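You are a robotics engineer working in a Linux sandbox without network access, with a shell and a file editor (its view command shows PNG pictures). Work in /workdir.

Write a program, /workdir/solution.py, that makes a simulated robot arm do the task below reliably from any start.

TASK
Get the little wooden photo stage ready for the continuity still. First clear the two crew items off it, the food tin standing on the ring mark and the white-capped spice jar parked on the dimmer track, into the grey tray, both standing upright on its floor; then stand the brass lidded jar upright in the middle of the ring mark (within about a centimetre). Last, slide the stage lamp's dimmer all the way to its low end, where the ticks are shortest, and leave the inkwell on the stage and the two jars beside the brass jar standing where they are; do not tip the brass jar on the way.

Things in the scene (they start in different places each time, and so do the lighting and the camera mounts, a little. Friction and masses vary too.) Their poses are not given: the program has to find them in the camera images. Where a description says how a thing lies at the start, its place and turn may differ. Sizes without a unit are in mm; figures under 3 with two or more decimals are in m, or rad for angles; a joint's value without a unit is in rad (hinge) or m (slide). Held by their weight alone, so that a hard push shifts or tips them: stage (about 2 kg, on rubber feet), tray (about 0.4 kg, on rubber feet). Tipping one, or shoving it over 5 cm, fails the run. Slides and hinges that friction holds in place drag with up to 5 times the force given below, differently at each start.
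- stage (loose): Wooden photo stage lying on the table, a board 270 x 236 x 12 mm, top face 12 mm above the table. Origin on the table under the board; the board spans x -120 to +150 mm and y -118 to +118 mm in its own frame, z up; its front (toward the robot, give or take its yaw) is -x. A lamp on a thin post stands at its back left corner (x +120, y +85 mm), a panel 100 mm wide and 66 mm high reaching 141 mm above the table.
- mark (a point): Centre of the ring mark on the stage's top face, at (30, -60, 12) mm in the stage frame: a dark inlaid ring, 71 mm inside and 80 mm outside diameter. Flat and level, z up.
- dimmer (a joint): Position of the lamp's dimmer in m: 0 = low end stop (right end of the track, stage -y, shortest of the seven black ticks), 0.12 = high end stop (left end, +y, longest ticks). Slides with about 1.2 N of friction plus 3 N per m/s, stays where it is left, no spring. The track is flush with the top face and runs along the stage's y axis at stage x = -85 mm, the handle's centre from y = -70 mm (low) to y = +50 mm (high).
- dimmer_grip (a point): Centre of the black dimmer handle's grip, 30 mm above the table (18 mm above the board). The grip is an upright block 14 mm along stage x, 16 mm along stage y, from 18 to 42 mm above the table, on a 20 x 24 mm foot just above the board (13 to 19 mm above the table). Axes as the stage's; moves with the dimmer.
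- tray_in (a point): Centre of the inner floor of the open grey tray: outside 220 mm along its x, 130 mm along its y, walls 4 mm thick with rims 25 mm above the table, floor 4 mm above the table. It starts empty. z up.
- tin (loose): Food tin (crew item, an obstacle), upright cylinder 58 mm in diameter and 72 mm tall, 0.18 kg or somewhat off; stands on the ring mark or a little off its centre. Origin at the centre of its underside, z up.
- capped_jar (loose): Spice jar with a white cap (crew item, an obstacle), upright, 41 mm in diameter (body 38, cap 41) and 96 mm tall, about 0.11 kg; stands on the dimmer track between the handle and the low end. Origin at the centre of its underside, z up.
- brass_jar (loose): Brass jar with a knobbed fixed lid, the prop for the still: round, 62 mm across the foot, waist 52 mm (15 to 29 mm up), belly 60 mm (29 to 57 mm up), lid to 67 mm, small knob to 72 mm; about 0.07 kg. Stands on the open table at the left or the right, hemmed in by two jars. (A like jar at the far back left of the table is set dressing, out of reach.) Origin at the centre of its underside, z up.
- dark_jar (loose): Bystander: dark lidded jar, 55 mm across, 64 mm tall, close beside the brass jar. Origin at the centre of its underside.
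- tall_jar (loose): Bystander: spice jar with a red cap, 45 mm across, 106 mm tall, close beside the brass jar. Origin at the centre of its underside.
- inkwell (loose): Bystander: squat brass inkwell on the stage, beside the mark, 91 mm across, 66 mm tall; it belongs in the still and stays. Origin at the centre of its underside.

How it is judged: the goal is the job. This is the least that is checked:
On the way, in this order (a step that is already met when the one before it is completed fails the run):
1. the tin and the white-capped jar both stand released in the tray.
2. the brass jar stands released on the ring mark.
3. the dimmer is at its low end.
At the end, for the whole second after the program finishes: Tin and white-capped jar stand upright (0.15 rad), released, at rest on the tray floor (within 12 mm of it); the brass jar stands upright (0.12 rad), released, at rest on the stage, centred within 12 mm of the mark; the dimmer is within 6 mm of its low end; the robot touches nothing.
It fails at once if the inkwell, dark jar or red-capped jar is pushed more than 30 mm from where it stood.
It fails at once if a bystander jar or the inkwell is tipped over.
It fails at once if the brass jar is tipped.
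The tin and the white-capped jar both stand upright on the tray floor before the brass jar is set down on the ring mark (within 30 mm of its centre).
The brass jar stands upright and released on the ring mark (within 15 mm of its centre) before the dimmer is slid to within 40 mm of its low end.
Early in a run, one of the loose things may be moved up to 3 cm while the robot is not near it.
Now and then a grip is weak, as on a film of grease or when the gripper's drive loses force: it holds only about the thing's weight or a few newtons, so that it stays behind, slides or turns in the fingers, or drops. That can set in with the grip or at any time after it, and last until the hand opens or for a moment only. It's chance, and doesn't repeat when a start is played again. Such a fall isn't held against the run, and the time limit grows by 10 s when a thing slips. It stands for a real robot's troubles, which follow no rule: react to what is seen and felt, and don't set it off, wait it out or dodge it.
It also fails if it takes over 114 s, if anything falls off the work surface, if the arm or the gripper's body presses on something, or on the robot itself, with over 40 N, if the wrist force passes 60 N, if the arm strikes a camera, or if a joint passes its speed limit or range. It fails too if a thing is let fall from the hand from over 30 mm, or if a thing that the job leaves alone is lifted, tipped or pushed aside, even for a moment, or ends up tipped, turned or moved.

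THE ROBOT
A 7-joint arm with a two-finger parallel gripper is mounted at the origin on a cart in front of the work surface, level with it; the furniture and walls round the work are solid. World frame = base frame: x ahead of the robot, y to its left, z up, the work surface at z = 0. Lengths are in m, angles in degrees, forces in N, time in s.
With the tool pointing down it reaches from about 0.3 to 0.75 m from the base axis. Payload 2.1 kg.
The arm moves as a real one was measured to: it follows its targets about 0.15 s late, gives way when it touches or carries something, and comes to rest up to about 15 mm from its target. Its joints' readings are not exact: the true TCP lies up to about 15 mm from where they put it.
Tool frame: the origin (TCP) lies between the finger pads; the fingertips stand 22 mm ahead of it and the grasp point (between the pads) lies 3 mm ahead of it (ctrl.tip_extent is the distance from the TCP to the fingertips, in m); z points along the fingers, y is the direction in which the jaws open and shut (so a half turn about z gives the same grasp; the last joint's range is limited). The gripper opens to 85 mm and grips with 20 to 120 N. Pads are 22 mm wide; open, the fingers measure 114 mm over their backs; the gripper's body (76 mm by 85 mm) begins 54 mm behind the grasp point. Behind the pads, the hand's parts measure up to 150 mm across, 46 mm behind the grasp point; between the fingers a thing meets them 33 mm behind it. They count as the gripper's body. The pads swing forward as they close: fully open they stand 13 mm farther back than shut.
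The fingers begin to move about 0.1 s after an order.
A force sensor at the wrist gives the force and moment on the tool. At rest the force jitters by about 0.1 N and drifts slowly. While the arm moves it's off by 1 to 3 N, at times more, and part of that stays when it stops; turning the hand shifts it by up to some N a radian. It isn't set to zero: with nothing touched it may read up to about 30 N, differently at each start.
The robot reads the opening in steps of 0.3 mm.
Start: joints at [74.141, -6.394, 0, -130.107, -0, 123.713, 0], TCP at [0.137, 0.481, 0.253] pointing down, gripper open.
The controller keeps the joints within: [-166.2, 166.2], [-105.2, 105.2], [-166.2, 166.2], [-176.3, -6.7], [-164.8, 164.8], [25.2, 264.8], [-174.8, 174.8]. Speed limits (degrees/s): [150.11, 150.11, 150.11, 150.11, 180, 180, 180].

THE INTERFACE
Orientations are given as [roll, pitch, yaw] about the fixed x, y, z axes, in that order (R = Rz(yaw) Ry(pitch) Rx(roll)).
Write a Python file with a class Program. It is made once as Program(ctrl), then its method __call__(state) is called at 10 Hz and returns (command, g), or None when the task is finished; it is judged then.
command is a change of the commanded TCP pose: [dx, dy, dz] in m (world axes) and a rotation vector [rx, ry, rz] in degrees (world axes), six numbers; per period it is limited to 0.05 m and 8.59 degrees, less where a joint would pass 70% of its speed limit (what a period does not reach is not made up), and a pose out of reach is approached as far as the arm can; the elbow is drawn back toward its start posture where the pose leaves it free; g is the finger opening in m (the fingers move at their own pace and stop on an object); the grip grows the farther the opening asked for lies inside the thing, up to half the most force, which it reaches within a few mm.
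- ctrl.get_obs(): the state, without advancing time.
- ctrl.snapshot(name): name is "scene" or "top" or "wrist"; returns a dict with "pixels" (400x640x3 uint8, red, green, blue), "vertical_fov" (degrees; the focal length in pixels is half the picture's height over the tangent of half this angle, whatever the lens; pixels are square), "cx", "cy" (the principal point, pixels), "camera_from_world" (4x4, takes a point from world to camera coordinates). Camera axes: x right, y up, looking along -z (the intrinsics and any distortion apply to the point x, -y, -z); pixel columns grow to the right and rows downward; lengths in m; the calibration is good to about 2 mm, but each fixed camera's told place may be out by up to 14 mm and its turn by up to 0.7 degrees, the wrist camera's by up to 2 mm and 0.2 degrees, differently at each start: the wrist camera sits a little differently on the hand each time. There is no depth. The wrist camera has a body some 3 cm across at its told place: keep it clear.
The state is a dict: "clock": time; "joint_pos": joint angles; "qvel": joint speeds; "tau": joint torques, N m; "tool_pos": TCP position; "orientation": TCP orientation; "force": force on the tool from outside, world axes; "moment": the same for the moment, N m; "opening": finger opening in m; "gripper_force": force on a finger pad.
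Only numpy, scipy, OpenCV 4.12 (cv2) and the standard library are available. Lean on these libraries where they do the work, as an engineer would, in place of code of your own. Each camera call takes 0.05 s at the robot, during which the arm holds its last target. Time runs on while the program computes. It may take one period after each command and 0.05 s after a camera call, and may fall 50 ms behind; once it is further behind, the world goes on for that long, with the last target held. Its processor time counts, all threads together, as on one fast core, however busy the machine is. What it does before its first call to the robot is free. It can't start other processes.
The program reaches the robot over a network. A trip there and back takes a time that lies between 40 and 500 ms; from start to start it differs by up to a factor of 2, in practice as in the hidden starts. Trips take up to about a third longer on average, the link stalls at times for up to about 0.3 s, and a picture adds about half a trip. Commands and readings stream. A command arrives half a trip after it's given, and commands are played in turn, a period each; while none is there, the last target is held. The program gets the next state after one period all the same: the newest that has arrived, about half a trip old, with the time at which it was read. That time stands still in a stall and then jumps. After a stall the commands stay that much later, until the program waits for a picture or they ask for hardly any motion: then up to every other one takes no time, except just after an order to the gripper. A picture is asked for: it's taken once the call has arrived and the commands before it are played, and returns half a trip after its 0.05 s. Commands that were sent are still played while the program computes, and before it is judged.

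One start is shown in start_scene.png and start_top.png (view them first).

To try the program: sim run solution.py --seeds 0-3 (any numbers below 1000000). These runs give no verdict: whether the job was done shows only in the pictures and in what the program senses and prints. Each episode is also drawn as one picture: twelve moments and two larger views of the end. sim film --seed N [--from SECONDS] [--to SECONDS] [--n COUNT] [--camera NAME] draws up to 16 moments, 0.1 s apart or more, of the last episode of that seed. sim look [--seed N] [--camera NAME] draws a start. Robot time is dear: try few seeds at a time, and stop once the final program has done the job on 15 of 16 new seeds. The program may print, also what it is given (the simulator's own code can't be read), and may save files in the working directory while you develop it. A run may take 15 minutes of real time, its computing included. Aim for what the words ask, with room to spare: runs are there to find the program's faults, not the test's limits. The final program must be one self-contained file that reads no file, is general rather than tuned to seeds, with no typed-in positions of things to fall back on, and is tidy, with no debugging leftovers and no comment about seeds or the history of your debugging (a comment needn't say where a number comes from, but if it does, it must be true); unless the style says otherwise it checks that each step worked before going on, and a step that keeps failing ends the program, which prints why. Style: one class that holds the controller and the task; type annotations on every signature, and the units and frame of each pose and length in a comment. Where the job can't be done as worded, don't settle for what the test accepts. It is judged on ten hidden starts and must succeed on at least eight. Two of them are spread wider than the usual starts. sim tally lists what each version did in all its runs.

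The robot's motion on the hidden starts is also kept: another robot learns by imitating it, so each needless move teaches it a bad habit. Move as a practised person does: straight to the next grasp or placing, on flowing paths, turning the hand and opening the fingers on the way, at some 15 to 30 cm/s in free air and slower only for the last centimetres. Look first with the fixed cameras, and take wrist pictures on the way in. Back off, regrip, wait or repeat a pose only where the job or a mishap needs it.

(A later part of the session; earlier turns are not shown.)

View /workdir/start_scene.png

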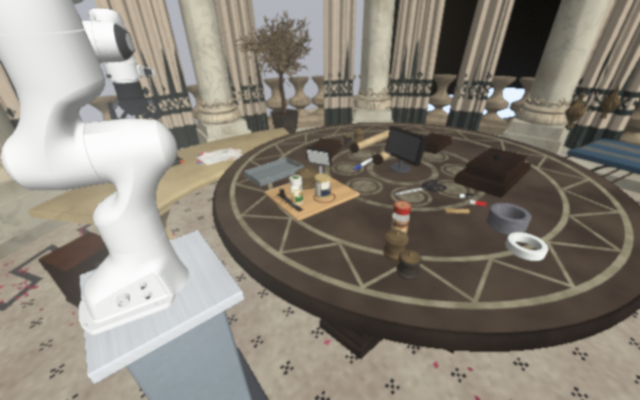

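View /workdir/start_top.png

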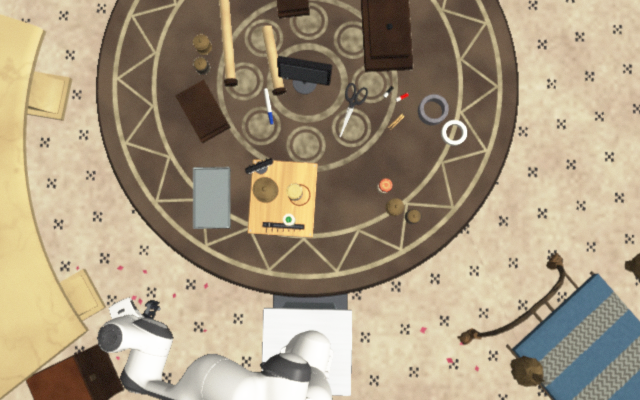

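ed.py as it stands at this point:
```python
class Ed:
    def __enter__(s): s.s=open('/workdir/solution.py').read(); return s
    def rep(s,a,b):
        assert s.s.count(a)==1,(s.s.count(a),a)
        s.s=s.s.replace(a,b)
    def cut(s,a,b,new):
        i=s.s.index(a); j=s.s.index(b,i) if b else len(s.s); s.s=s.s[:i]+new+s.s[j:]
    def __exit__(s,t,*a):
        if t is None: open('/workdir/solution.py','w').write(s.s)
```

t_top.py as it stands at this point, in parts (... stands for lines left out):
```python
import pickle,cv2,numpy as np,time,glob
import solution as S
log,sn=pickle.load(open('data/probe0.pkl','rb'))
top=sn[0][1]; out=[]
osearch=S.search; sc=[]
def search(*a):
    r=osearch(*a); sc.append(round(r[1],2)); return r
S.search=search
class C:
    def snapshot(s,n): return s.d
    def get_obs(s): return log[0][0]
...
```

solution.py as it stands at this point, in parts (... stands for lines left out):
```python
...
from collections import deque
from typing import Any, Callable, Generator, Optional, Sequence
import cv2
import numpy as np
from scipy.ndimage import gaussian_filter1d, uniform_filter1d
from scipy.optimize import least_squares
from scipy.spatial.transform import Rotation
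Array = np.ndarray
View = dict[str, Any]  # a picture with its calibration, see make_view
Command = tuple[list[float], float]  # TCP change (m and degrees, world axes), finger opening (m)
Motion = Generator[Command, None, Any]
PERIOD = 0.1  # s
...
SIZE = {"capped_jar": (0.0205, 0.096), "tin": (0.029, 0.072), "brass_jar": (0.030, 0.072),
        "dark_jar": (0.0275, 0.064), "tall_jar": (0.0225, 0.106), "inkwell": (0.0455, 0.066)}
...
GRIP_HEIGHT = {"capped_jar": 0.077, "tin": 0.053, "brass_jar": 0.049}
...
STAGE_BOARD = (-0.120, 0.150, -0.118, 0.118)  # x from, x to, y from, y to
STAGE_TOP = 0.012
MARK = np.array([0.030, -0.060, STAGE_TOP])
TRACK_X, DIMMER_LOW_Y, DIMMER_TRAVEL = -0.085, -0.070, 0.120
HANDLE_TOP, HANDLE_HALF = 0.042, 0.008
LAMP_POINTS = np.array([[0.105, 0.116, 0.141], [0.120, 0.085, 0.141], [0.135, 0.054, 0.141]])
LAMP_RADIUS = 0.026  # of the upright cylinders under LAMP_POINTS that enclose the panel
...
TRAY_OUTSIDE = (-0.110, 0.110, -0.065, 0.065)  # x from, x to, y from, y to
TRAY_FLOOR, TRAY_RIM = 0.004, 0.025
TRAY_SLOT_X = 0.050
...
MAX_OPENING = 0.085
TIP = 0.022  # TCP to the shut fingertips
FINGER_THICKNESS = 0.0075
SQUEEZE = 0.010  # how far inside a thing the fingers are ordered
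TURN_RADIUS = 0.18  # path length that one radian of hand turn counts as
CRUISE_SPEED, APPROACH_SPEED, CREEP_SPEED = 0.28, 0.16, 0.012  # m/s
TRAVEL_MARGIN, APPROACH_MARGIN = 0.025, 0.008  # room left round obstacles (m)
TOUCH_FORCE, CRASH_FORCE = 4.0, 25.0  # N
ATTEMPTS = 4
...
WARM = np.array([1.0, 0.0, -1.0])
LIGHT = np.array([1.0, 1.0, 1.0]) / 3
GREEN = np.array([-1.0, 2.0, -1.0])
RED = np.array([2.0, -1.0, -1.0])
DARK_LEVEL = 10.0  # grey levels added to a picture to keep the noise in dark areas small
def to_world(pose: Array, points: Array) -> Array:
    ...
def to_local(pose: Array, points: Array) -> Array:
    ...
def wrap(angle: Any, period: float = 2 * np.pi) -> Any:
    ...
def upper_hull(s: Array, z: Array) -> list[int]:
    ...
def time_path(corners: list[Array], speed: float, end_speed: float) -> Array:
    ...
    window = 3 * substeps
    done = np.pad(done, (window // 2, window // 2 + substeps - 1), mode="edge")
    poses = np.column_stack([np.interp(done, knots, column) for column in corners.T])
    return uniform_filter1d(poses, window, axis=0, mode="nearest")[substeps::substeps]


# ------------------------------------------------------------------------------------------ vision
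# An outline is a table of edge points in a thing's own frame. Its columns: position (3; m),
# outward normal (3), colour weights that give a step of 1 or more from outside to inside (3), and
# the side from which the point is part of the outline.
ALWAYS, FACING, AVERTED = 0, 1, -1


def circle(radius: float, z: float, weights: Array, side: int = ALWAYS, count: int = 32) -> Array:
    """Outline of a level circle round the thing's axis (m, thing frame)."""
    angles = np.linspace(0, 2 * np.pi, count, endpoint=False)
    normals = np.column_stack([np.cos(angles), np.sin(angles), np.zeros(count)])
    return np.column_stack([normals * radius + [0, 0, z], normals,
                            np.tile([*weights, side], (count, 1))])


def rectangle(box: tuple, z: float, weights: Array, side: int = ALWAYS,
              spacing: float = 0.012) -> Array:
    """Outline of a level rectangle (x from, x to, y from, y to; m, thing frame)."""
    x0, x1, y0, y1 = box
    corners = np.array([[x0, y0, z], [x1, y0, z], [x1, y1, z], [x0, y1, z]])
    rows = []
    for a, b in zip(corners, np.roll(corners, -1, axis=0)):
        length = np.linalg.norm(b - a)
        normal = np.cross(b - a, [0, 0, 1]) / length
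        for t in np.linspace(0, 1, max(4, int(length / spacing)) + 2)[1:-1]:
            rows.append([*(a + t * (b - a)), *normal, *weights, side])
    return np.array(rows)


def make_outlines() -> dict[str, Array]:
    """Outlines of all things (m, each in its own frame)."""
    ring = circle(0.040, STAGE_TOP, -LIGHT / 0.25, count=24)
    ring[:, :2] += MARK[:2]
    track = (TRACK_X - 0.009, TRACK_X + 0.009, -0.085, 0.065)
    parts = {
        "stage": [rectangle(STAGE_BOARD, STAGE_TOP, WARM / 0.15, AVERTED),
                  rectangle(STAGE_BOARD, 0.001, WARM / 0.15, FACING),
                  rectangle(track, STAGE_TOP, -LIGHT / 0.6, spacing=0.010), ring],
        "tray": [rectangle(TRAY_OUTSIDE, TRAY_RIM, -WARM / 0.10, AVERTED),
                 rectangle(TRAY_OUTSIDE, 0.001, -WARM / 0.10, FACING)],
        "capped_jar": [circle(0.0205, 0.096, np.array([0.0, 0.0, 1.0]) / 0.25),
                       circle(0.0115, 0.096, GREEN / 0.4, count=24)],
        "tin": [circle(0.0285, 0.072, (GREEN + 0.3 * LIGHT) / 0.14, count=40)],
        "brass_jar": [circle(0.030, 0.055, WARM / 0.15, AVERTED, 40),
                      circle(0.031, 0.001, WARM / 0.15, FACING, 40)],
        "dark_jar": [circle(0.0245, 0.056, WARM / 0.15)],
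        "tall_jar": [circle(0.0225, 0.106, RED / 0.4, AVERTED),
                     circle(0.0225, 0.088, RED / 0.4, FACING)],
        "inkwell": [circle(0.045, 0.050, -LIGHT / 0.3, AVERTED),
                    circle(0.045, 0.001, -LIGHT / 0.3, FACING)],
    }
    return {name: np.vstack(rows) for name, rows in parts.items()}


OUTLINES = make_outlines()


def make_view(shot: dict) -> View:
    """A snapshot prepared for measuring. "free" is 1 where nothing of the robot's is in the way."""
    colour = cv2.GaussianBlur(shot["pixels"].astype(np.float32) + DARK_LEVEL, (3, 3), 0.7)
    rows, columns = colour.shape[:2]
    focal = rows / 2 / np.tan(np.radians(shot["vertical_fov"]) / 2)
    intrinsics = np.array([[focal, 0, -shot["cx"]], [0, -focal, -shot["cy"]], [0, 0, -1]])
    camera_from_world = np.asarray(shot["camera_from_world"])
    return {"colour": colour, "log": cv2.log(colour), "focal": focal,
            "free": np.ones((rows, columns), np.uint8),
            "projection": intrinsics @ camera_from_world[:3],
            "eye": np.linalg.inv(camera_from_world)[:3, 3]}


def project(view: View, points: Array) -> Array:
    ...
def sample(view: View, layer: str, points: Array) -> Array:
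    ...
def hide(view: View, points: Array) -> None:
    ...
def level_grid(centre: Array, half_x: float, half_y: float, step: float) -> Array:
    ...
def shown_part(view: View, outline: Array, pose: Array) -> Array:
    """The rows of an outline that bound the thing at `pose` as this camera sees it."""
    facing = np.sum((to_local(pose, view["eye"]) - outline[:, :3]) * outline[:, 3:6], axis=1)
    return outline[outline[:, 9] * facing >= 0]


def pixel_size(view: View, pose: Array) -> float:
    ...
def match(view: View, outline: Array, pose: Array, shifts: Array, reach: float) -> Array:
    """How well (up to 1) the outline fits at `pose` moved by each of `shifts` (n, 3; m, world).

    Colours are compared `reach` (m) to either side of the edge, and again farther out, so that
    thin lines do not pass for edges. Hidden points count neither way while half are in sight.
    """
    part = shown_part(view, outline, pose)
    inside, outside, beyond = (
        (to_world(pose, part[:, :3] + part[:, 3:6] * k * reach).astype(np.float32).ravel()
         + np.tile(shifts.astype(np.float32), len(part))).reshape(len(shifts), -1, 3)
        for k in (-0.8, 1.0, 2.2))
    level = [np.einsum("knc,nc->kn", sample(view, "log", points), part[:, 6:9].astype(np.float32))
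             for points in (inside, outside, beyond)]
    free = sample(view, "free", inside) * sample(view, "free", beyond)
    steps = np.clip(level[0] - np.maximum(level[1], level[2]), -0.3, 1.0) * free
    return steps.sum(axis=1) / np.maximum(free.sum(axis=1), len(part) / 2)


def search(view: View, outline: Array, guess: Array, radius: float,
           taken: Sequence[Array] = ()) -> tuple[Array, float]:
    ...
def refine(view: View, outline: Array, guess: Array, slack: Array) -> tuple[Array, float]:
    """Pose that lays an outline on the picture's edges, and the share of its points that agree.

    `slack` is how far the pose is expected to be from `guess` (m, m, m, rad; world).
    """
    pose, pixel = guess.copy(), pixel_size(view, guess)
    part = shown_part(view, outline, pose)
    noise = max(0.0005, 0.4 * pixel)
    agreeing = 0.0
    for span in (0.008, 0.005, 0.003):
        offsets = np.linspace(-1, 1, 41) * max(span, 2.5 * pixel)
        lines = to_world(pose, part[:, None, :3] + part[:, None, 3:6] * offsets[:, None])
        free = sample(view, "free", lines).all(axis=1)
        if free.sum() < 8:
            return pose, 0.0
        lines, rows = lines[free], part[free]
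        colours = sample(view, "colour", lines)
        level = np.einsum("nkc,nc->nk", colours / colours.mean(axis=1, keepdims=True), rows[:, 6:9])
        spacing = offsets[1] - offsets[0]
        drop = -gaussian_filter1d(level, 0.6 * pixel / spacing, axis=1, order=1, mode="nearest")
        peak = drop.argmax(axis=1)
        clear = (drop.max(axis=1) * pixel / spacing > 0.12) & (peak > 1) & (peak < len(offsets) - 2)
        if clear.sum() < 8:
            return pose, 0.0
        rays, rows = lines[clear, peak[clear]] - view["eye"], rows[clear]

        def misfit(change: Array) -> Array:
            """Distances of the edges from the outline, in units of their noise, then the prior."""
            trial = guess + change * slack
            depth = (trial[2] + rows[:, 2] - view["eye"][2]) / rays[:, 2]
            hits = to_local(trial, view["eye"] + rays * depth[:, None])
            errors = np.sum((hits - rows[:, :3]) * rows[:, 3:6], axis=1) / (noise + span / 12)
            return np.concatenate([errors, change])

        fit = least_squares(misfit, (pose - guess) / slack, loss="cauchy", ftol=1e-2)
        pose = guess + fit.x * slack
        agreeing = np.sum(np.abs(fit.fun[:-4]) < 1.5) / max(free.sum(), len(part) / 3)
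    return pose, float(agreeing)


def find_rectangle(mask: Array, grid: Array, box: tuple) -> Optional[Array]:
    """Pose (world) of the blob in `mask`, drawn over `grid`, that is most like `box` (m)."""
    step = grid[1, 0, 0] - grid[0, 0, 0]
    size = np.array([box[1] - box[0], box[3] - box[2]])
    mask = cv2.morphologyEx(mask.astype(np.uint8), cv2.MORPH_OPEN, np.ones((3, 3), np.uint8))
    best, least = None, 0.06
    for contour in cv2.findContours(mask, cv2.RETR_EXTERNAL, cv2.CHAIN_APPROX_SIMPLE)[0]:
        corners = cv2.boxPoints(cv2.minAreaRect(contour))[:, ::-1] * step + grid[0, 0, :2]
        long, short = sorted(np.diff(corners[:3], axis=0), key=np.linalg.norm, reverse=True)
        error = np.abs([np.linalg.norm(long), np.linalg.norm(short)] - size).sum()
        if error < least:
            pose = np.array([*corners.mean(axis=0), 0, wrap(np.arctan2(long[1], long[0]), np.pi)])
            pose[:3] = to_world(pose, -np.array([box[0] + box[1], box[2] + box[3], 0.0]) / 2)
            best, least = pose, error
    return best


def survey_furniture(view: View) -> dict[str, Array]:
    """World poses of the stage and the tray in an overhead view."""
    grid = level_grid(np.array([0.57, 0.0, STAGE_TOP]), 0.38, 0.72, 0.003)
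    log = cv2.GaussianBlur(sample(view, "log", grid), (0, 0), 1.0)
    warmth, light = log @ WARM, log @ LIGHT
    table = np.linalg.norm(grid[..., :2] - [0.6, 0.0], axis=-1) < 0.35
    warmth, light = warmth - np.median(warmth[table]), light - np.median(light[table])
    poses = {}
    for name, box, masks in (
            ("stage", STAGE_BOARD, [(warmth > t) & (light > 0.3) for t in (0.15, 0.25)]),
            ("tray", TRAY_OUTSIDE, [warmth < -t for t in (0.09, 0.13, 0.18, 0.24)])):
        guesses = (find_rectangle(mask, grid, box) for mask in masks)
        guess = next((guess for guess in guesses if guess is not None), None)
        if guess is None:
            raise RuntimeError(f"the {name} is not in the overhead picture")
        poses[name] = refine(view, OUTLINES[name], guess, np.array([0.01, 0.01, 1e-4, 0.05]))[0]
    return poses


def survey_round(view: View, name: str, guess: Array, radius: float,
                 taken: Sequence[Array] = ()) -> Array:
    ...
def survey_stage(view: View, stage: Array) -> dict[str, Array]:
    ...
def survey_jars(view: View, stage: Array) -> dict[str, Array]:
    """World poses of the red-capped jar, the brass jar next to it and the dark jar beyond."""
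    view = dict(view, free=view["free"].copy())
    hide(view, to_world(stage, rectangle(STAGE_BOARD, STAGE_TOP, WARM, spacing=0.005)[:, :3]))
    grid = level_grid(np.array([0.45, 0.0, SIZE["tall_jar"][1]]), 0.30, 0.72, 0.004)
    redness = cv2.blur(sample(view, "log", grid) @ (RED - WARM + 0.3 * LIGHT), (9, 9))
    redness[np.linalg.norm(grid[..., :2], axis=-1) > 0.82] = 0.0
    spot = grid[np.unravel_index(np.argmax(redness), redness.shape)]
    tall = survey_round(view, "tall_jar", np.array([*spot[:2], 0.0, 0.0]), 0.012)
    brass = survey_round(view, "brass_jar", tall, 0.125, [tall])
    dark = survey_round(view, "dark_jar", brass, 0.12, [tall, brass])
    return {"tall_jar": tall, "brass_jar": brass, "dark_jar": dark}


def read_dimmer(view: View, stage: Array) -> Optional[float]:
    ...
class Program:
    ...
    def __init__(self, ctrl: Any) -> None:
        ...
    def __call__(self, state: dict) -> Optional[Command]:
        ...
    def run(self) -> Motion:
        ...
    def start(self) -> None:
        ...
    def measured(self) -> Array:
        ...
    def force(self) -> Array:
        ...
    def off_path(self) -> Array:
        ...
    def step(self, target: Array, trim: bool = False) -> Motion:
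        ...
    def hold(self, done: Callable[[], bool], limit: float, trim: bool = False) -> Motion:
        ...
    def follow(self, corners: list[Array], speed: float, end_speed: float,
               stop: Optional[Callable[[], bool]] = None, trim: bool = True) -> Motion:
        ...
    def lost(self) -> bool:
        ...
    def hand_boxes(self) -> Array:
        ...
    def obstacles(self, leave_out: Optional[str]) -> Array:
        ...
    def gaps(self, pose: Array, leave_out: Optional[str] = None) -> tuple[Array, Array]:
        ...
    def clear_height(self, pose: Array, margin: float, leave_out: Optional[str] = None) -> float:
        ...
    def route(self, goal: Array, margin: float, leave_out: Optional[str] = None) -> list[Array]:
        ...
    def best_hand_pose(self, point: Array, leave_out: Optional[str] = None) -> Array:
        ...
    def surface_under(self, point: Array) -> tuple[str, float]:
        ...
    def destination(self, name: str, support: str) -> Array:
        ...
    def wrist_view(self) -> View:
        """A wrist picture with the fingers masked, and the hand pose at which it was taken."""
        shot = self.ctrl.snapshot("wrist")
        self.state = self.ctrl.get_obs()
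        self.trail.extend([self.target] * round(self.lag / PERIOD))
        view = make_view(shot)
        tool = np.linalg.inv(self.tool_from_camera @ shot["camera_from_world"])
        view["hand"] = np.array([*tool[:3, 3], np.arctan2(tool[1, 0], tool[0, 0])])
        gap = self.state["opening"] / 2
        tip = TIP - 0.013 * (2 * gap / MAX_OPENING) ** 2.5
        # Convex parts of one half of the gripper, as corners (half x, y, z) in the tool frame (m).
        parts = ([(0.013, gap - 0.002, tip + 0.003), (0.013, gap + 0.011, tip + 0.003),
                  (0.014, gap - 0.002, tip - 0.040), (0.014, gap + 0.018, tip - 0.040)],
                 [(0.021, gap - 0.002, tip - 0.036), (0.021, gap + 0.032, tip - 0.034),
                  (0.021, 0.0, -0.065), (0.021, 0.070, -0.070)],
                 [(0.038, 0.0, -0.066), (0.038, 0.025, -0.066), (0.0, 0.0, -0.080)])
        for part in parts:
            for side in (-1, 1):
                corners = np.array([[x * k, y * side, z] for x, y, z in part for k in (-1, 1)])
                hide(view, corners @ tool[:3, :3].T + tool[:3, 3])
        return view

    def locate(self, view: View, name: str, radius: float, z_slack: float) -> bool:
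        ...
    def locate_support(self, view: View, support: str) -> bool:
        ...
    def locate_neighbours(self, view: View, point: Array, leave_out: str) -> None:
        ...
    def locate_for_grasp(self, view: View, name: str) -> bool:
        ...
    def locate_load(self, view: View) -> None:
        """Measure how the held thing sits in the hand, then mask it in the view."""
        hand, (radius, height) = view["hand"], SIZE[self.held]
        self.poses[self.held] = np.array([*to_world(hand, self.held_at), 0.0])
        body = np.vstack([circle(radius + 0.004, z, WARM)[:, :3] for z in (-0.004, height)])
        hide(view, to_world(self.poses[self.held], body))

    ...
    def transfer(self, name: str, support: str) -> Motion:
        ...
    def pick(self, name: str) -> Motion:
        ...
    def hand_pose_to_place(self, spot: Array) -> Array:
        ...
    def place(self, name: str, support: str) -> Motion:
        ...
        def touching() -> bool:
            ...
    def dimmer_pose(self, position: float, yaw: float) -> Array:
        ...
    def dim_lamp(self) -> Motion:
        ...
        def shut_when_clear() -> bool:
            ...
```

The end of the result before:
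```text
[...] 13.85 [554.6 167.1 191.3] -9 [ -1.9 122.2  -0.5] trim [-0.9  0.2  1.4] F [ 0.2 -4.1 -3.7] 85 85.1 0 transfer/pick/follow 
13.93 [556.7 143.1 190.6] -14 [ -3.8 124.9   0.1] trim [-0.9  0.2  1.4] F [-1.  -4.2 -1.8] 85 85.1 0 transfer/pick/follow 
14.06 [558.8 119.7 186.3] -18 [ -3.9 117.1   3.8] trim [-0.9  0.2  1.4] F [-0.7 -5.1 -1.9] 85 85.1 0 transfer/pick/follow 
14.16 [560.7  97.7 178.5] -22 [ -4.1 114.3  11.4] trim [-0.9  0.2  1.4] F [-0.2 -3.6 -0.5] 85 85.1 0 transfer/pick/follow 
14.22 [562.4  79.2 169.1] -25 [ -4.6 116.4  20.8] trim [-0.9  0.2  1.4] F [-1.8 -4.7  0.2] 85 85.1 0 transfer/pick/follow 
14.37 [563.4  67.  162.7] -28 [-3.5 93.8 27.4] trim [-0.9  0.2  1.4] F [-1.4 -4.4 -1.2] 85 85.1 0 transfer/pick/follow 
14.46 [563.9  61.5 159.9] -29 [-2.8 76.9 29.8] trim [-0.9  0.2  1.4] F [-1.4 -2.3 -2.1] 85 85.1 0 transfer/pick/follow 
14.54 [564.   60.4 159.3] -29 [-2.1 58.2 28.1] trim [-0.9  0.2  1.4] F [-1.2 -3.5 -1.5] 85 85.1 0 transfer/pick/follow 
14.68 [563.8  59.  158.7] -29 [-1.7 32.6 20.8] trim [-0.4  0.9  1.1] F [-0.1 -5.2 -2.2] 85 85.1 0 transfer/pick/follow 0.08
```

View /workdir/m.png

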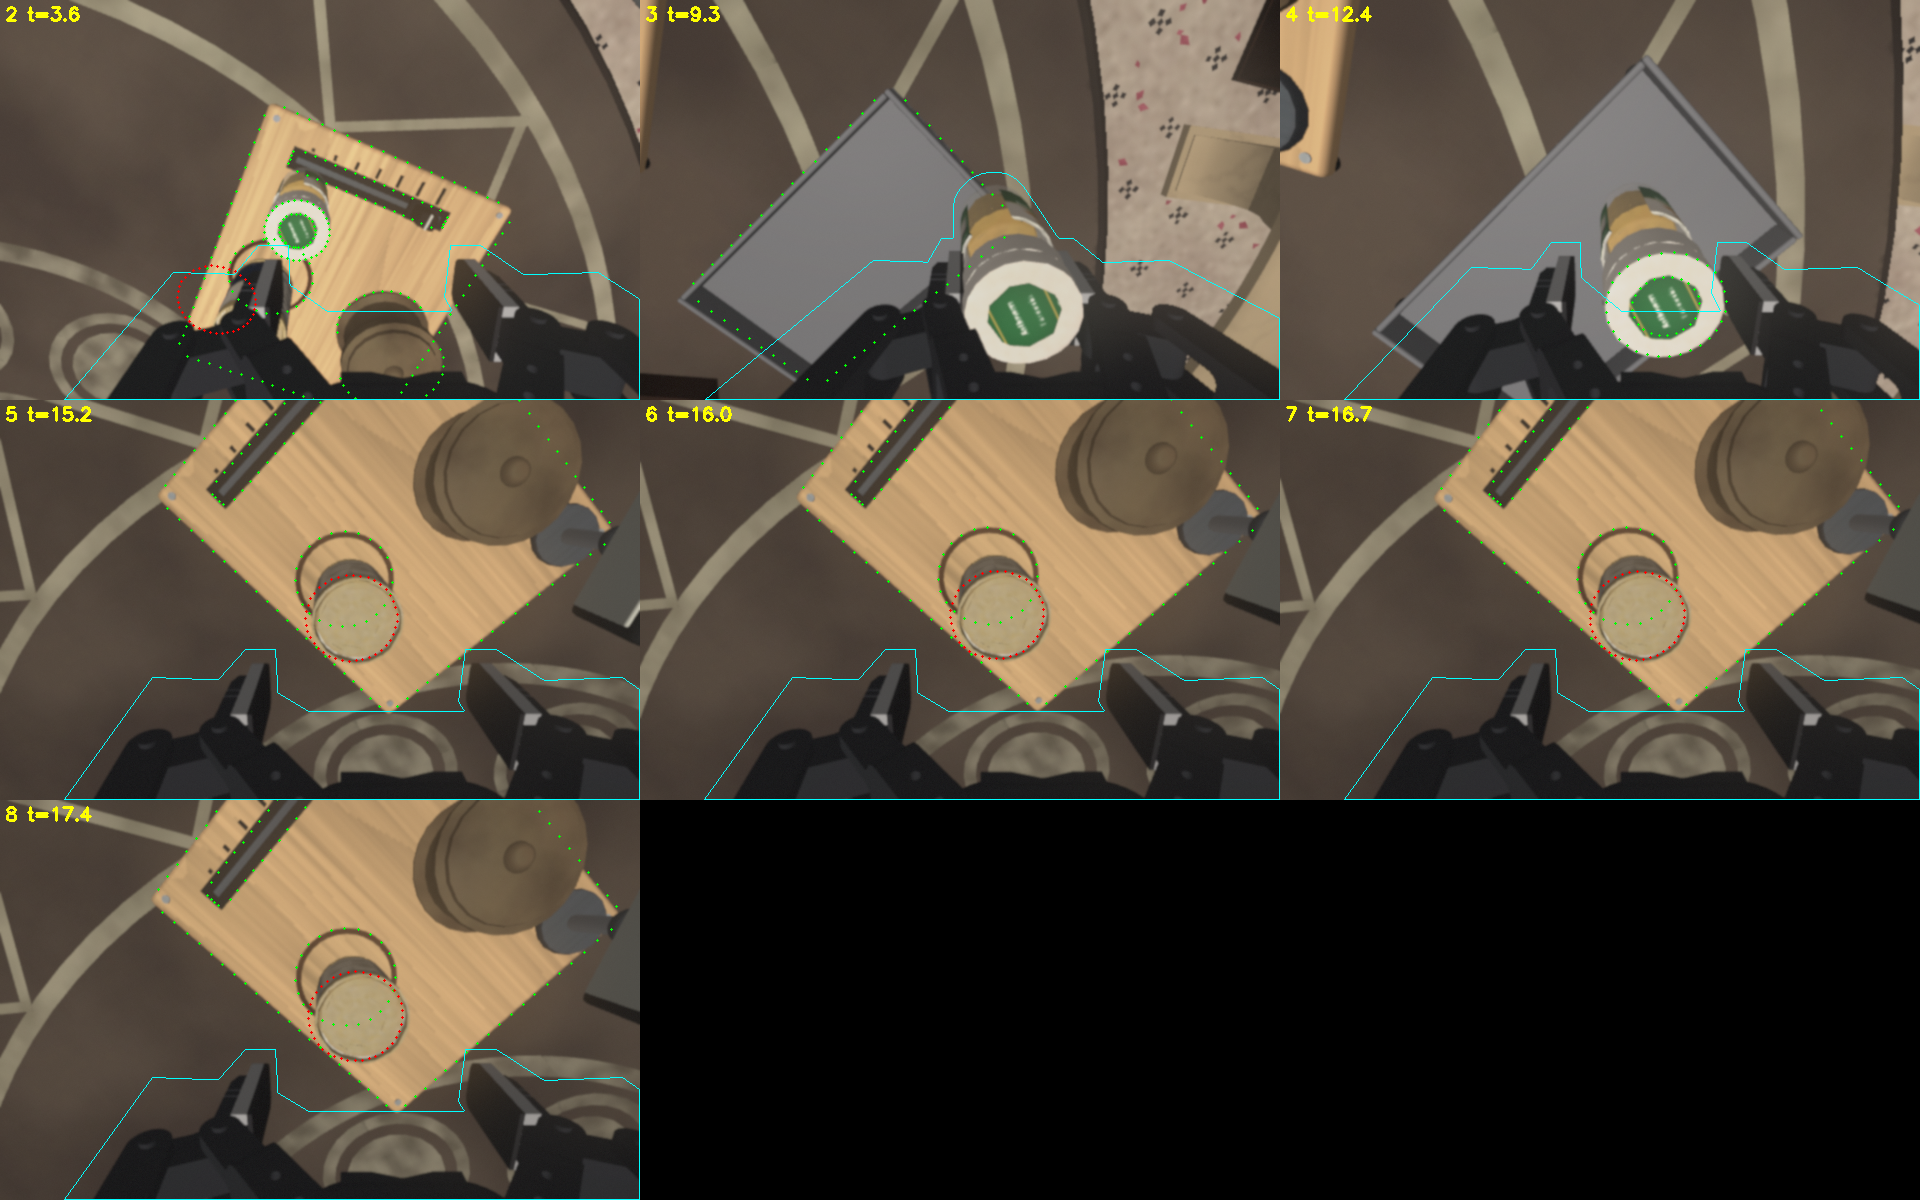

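```bash
cd /workdir; python3 - <<'E'
from ed import Ed
with Ed() as e:
    e.cut("# An outline is a table","def make_view",'''# An outline is a table of edge points in a thing's own frame. Its columns: position (3; m),
# outward normal (3), two sets of colour weights (3 + 3) of which one should give a step of 1 or
# more from outside to inside, and the side from which the point is part of the outline.
ALWAYS, FACING, AVERTED = 0, 1, -1


def circle(radius: float, z: float, count: int = 32) -> Array:
    """Points and normals of a level circle round a thing's axis (m, thing frame)."""
    angles = np.linspace(0, 2 * np.pi, count, endpoint=False)
    normals = np.column_stack([np.cos(angles), np.sin(angles), np.zeros(count)])
    return np.column_stack([normals * radius + [0, 0, z], normals])


def rectangle(box: tuple, z: float) -> Array:
    """Points and normals of a level rectangle (x from, x to, y from, y to; m, thing frame)."""
    x0, x1, y0, y1 = box
    corners = np.array([[x0, y0, z], [x1, y0, z], [x1, y1, z], [x0, y1, z]])
    rows = []
    for a, b in zip(corners, np.roll(corners, -1, axis=0)):
        length = np.linalg.norm(b - a)
        normal = np.cross(b - a, [0, 0, 1]) / length
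        for t in np.linspace(0, 1, max(4, int(length / 0.011)) + 2)[1:-1]:
            rows.append([*(a + t * (b - a)), *normal])
    return np.array(rows)


def edge(points: Array, weights: Array, other: Optional[Array] = None, side: int = ALWAYS) -> Array:
    """Outline rows from points with normals (m, thing frame) and their colour weights."""
    columns = [*weights, *(weights if other is None else other), side]
    return np.column_stack([points, np.tile(columns, (len(points), 1))])


def make_outlines() -> dict[str, Array]:
    """Outlines of all things (m, each in its own frame)."""
    track = (TRACK_X - 0.009, TRACK_X + 0.009, -0.085, 0.065)
    warm, cold, dark = WARM / 0.15, -WARM / 0.10, -LIGHT / 0.3
    parts = {
        "stage": [edge(rectangle(STAGE_BOARD, STAGE_TOP), warm, side=AVERTED),
                  edge(rectangle(STAGE_BOARD, 0.002), warm, side=FACING),
                  edge(rectangle(track, STAGE_TOP), dark / 2),
                  edge(circle(0.040, 0.0, 24) + [*MARK, 0, 0, 0], dark)],
        "tray": [edge(rectangle(TRAY_OUTSIDE, TRAY_RIM), cold, side=AVERTED),
                 edge(rectangle(TRAY_OUTSIDE, 0.001), cold, side=FACING)],
        "capped_jar": [edge(circle(0.0197, 0.096), np.array([0.0, 0.0, 1.0]) / 0.25),
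                       edge(circle(0.0112, 0.096, 24), GREEN / 0.4)],
        "tin": [edge(circle(0.0275, 0.072, 40),
                     (0.5 * LIGHT - RED) / 0.18, (0.5 * LIGHT + WARM) / 0.25)],
        "brass_jar": [edge(circle(0.030, 0.055, 40), warm, side=AVERTED),
                      edge(circle(0.031, 0.001, 40), warm, side=FACING)],
        "brass_jar on wood": [edge(circle(0.030, 0.055, 40), dark, warm, AVERTED),
                              edge(circle(0.031, 0.001, 40), dark, side=FACING)],
        "dark_jar": [edge(circle(0.0245, 0.056), warm)],
        "tall_jar": [edge(circle(0.0225, 0.106), RED / 0.4, side=AVERTED),
                     edge(circle(0.0225, 0.088), RED / 0.4, side=FACING)],
        "inkwell": [edge(circle(0.045, 0.050), dark, side=AVERTED),
                    edge(circle(0.045, 0.001), dark, side=FACING)],
    }
    return {name: np.vstack(rows) for name, rows in parts.items()}


OUTLINES = make_outlines()


''')
    e.rep("outline[:, 9] * facing","outline[:, -1] * facing")
    e.cut("    level = [np.einsum","    return steps.sum",'''    inner, near, far = (sample(view, "log", points) for points in (inside, outside, beyond))
    weights = part[:, 6:12].reshape(-1, 2, 3).transpose(0, 2, 1).astype(np.float32)
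    steps = np.minimum((inner - near).swapaxes(0, 1) @ weights, (inner - far).swapaxes(0, 1) @ weights)
    free = sample(view, "free", inside) * sample(view, "free", beyond)
    steps = np.clip(np.maximum(steps[..., 0], steps[..., 1]).T, -0.3, 1.0) * free
''')
    e.cut("        level = np.einsum(\"nkc","        peak = ",'''        weights = rows[:, 6:12].reshape(-1, 2, 3).transpose(0, 2, 1)
        levels = colours / colours.mean(axis=1, keepdims=True) @ weights
        spacing = offsets[1] - offsets[0]
        drop = -gaussian_filter1d(levels, 0.6 * pixel / spacing, 1, 1, mode="nearest").min(axis=2)
''')
    e.cut("            return np.concatenate([errors, change])","        pose = guess + fit.x",'''            return np.concatenate([errors / (1 + errors ** 2) ** 0.35, change])

        fit = least_squares(misfit, (pose - guess) / slack, method="lm", ftol=1e-4)
''')
    e.rep("< 1.5) /","< 1.0) /")
    e.cut("def find_rectangle","def survey_furniture",'''def find_rectangle(masks: list[Array], grid: Array, box: tuple) -> Optional[Array]:
    """World pose of the blob in any of `masks`, drawn over `grid`, that is most like `box` (m)."""
    step = grid[1, 0, 0] - grid[0, 0, 0]
    size = np.array([box[1] - box[0], box[3] - box[2]])
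    best, least = None, 0.07
    for mask in masks:
        mask = cv2.morphologyEx(mask.astype(np.uint8), cv2.MORPH_OPEN, np.ones((3, 3), np.uint8))
        for contour in cv2.findContours(mask, cv2.RETR_EXTERNAL, cv2.CHAIN_APPROX_SIMPLE)[0]:
            if cv2.contourArea(contour) * step ** 2 < size.prod() / 2:
                continue
            corners = cv2.boxPoints(cv2.minAreaRect(contour))[:, ::-1] * step + grid[0, 0, :2]
            long, short = sorted(np.diff(corners[:3], axis=0), key=np.linalg.norm, reverse=True)
            sides = np.linalg.norm([long, short], axis=1)
            filled = np.count_nonzero(cv2.drawContours(0 * mask, [contour], 0, 1, -1) & mask)
            error = np.abs(sides - size).sum() + 0.15 * abs(1 - filled * step ** 2 / sides.prod())
            if error < least:
                best = np.array([*corners.mean(axis=0), 0, wrap(np.arctan2(long[1], long[0]), np.pi)])
                best[:3] = to_world(best, -np.array([box[0] + box[1], box[2] + box[3], 0.0]) / 2)
                least = error
    return best


''')
    e.cut("        guesses = (find_rect","        if guess is None","        guess = find_rectangle(masks, grid, box)\n")
    e.rep("rectangle(STAGE_BOARD, STAGE_TOP, WARM, spacing=0.005)","rectangle(STAGE_BOARD, STAGE_TOP)")
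    e.rep("circle(radius + 0.004, z, WARM)","circle(radius + 0.003, z)")
    e.cut("        parts = ([(0.013","        for part in parts",'''        parts = ([(0.011, gap - 0.001, tip + 0.001), (0.011, gap + 0.009, tip + 0.001),
                  (0.012, gap - 0.001, tip - 0.040), (0.012, gap + 0.014, tip - 0.040)],
                 [(0.016, gap, tip - 0.043), (0.016, gap + 0.027, tip - 0.043),
                  (0.020, 0.010, -0.068), (0.020, 0.062, -0.068)],
                 [(0.022, 0.0, -0.061), (0.022, 0.025, -0.061), (0.0, 0.0, -0.080)])
''')
E
OMP_NUM_THREADS=1 python3 t_top.py | sed 's/np.float64//g' | awk '{print $1,$2,$3,$4,$5,$6,$7}' | paste - - - -
cat > t2.py <<'E'
import pickle,cv2,numpy as np,time
import solution as S
np.set_printoptions(precision=1,suppress=True,linewidth=200)
L=pickle.load(open('data/run0.pkl','rb')); log,sn=pickle.load(open('data/probe0.pkl','rb'))
print(L['mount'][:3,3]*1000)
class C:
    def snapshot(s,n): return s.d
    def get_obs(s): return s.st
c=C();p=S.Program(c);p.tool_from_camera=L['mount'];ims=[]
def go(d,st,poses,names,held=None,at=None):
    c.d=d;c.st=st;p.poses={k:np.array(v,float) for k,v in poses.items()};p.held=held;p.held_at=at
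    v=p.wrist_view()
    if held: p.locate_load(v)
    im=d['pixels'][...,::-1].copy()
    for n in names:
        t=time.process_time()
        g,sc=S.search(v,S.OUTLINES[n],p.poses[n],.06); q,ag=S.refine(v,S.OUTLINES[n],g,np.array([.02,.02,.008,.1 if n in('stage','tray') else 1e-4]))
        print(len(ims),n,q[:3]*1000,f'{np.degrees(q[3]):.1f} {sc:.2f} {ag:.2f} t={time.process_time()-t:.3f}')
        for u in S.project(v,S.to_world(q,S.shown_part(v,S.OUTLINES[n],q)[:,:3])): cv2.circle(im,(int(round(u[0])),int(round(u[1]))),1,(0,255,0),-1)
    cv2.drawContours(im,cv2.findContours(1-v['free'],cv2.RETR_LIST,1)[0],-1,(255,255,0),1); ims.append(im)
for i,names in((2,['stage','capped_jar']),(3,['tray']),(4,['tray','capped_jar']),(6,['stage','tin','inkwell'])):
    n,d,st,poses,held,at=L['shots'][i]; go(d,st,poses,names,held,at)
w=[s for s in sn if s[0]=='wrist'][1:]
P={'stage':[.57,.04,0,-.324],'tin':[.58,-.01,.012,0],'capped_jar':[.51,.04,.012,0],'inkwell':[.62,.09,.012,0],'tray':[.44,.29,0,.3],'brass_jar':[.38,-.37,0,0],'dark_jar':[.36,-.3,0,0]}
for s,names in zip(w,(['stage','tray','inkwell'],['stage','tin','capped_jar'],['stage','tin','inkwell'],['brass_jar','dark_jar'],[])): go(s[1],s[3],P,names)
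cv2.imwrite('m.png',np.vstack([np.hstack(ims[i:i+3]) for i in range(0,9,3)]))
E
OMP_NUM_THREADS=1 python3 t2.py
```

View /workdir/m.png

View /workdir/m2.png

```text
0 0.31 [1.0, 0.81, 1.0, 0.91, 0.88]	1 0.266 [1.0, 0.85, 1.0, 1.0, 1.0]	2 0.221 [0.99, 0.84, 1.0, 0.99, 0.95]	3 0.254 [1.0, 0.96, 1.0, 0.94, 0.9]
4 0.225 [1.0, 0.89, 1.0, 0.96, 0.98]	5 0.224 [1.0, 0.78, 1.0, 0.96, 0.9]	6 0.236 [1.0, 0.8, 1.0, 0.86, 0.93]	7 0.253 [1.0, 0.95, 1.0, 0.95, 0.98]
8 0.245 [1.0, 0.86, 1.0, 1.0, 0.92]	9 0.234 [1.0, 0.92, 1.0, 0.96, 0.87]	10 0.244 [0.98, 0.85, 1.0, 0.92, 0.96]	11 0.253 [1.0, 0.98, 1.0, 0.96, 0.94]
12 0.215 [1.0, 0.7, 1.0, 0.87, 0.86]	13 0.213 [0.98, 0.93, 1.0, 0.92, 0.96]	14 0.237 [1.0, 0.92, 1.0, 0.98, 0.98]	15 0.241 [1.0, 0.93, 1.0, 0.85, 0.84]
16 0.23 [1.0, 0.81, 1.0, 0.95, 0.93]	17 0.208 [1.0, 0.89, 1.0, 0.98, 0.97]	18 0.203 [1.0, 0.85, 1.0, 0.8, 0.95]	19 0.203 [1.0, 0.76, 1.0, 0.93, 0.88]
20 0.228 [1.0, 0.93, 1.0, 0.95, 0.89]	21 0.223 [1.0, 0.77, 1.0, 0.86, 0.82]	22 0.205 [1.0, 0.9, 1.0, 0.98, 0.97]	23 0.17 [1.0, 0.69, 1.0, 0.97, 0.92]
24 0.172 [1.0, 0.76, 1.0, 0.91, 0.88]	25 0.203 [1.0, 0.98, 1.0, 0.88, 0.87]	26 0.181 [1.0, 0.81, 1.0, 0.91, 0.94]	27 0.171 [1.0, 0.73, 1.0, 0.95, 0.92]
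28 0.202 [1.0, 0.75, 1.0, 0.95, 0.98]	29 0.216 [1.0, 0.91, 1.0, 0.98, 0.97]	30 0.242 [0.99, 0.9, 1.0, 0.84, 0.87]	31 0.243 [1.0, 0.83, 0.99, 0.86, 0.94]
32 0.241 [1.0, 0.85, 1.0, 0.87, 0.97]	33 0.237 [1.0, 0.72, 1.0, 0.85, 0.97]	34 0.207 [1.0, 0.85, 1.0, 0.93, 0.83]	35 0.196 [1.0, 0.87, 1.0, 0.91, 0.83]
36 0.196 [1.0, 0.89, 1.0, 0.82, 0.93]	37 0.22 [0.99, 0.94, 1.0, 0.95, 0.94]	38 0.205 [1.0, 0.93, 1.0, 0.99, 0.88]	39 0.19 [1.0, 0.76, 1.0, 0.84, 0.99]
40 0.18 [1.0, 0.94, 1.0, 0.8, 0.77]	41 0.179 [1.0, 0.84, 1.0, 0.87, 0.91]	42 0.183 [1.0, 0.78, 1.0, 0.88, 0.87]	43 0.185 [1.0, 0.95, 1.0, 0.98, 0.93]
44 0.182 [1.0, 0.95, 1.0, 0.93, 0.98]	45 0.217 [1.0, 0.9, 1.0, 0.85, 0.9]	46 0.183 [1.0, 0.94, 1.0, 0.97, 0.89]	47 0.218 [1.0, 0.86, 1.0, 0.96, 0.96]
[ -77.3   20.7 -120.5]
0 stage [502.6 110.1   3. ] 18.9 0.87 0.72 t=0.022
0 capped_jar [462.4  30.3  16. ] -0.0 1.00 1.00 t=0.017
1 tray [577.9 418.3   0.2] -7.8 0.71 0.76 t=0.011
2 tray [574.8 418.4   3.3] -7.5 0.91 0.81 t=0.016
2 capped_jar [524.1 421.7   9.8] -0.0 0.99 1.00 t=0.017
3 stage [501.6 104.5   0.8] 18.7 0.81 0.70 t=0.017
3 tin [558.6  59.5  10.6] 0.0 0.76 0.82 t=0.011
3 inkwell [518.3 178.4  10.3] 0.0 0.68 0.64 t=0.010
4 stage [580.1  43.    6.1] -18.6 0.72 0.66 t=0.018
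4 tray [484.3 297.    3.7] 21.7 0.67 0.94 t=0.016
4 inkwell [639.7  89.9  16.2] 0.0 0.74 0.84 t=0.012
5 stage [571.4  40.2   2.8] -18.4 0.84 0.71 t=0.023
5 tin [579.5 -12.6  13.1] -0.0 0.86 0.89 t=0.015
5 capped_jar [505.8  43.3  15.6] 0.0 1.00 1.00 t=0.015
6 stage [569.8  40.8   3. ] -18.6 0.71 0.74 t=0.022
6 tin [578.3 -11.4   8.1] -0.0 0.86 0.72 t=0.019
6 inkwell [627.8  93.8   9.7] -0.0 0.54 0.64 t=0.011
7 brass_jar [ 433.2 -372.1   -4.1] 0.0 0.84 0.95 t=0.012
7 dark_jar [ 411.8 -300.9  -14.1] -0.0 0.81 1.00 t=0.010
```

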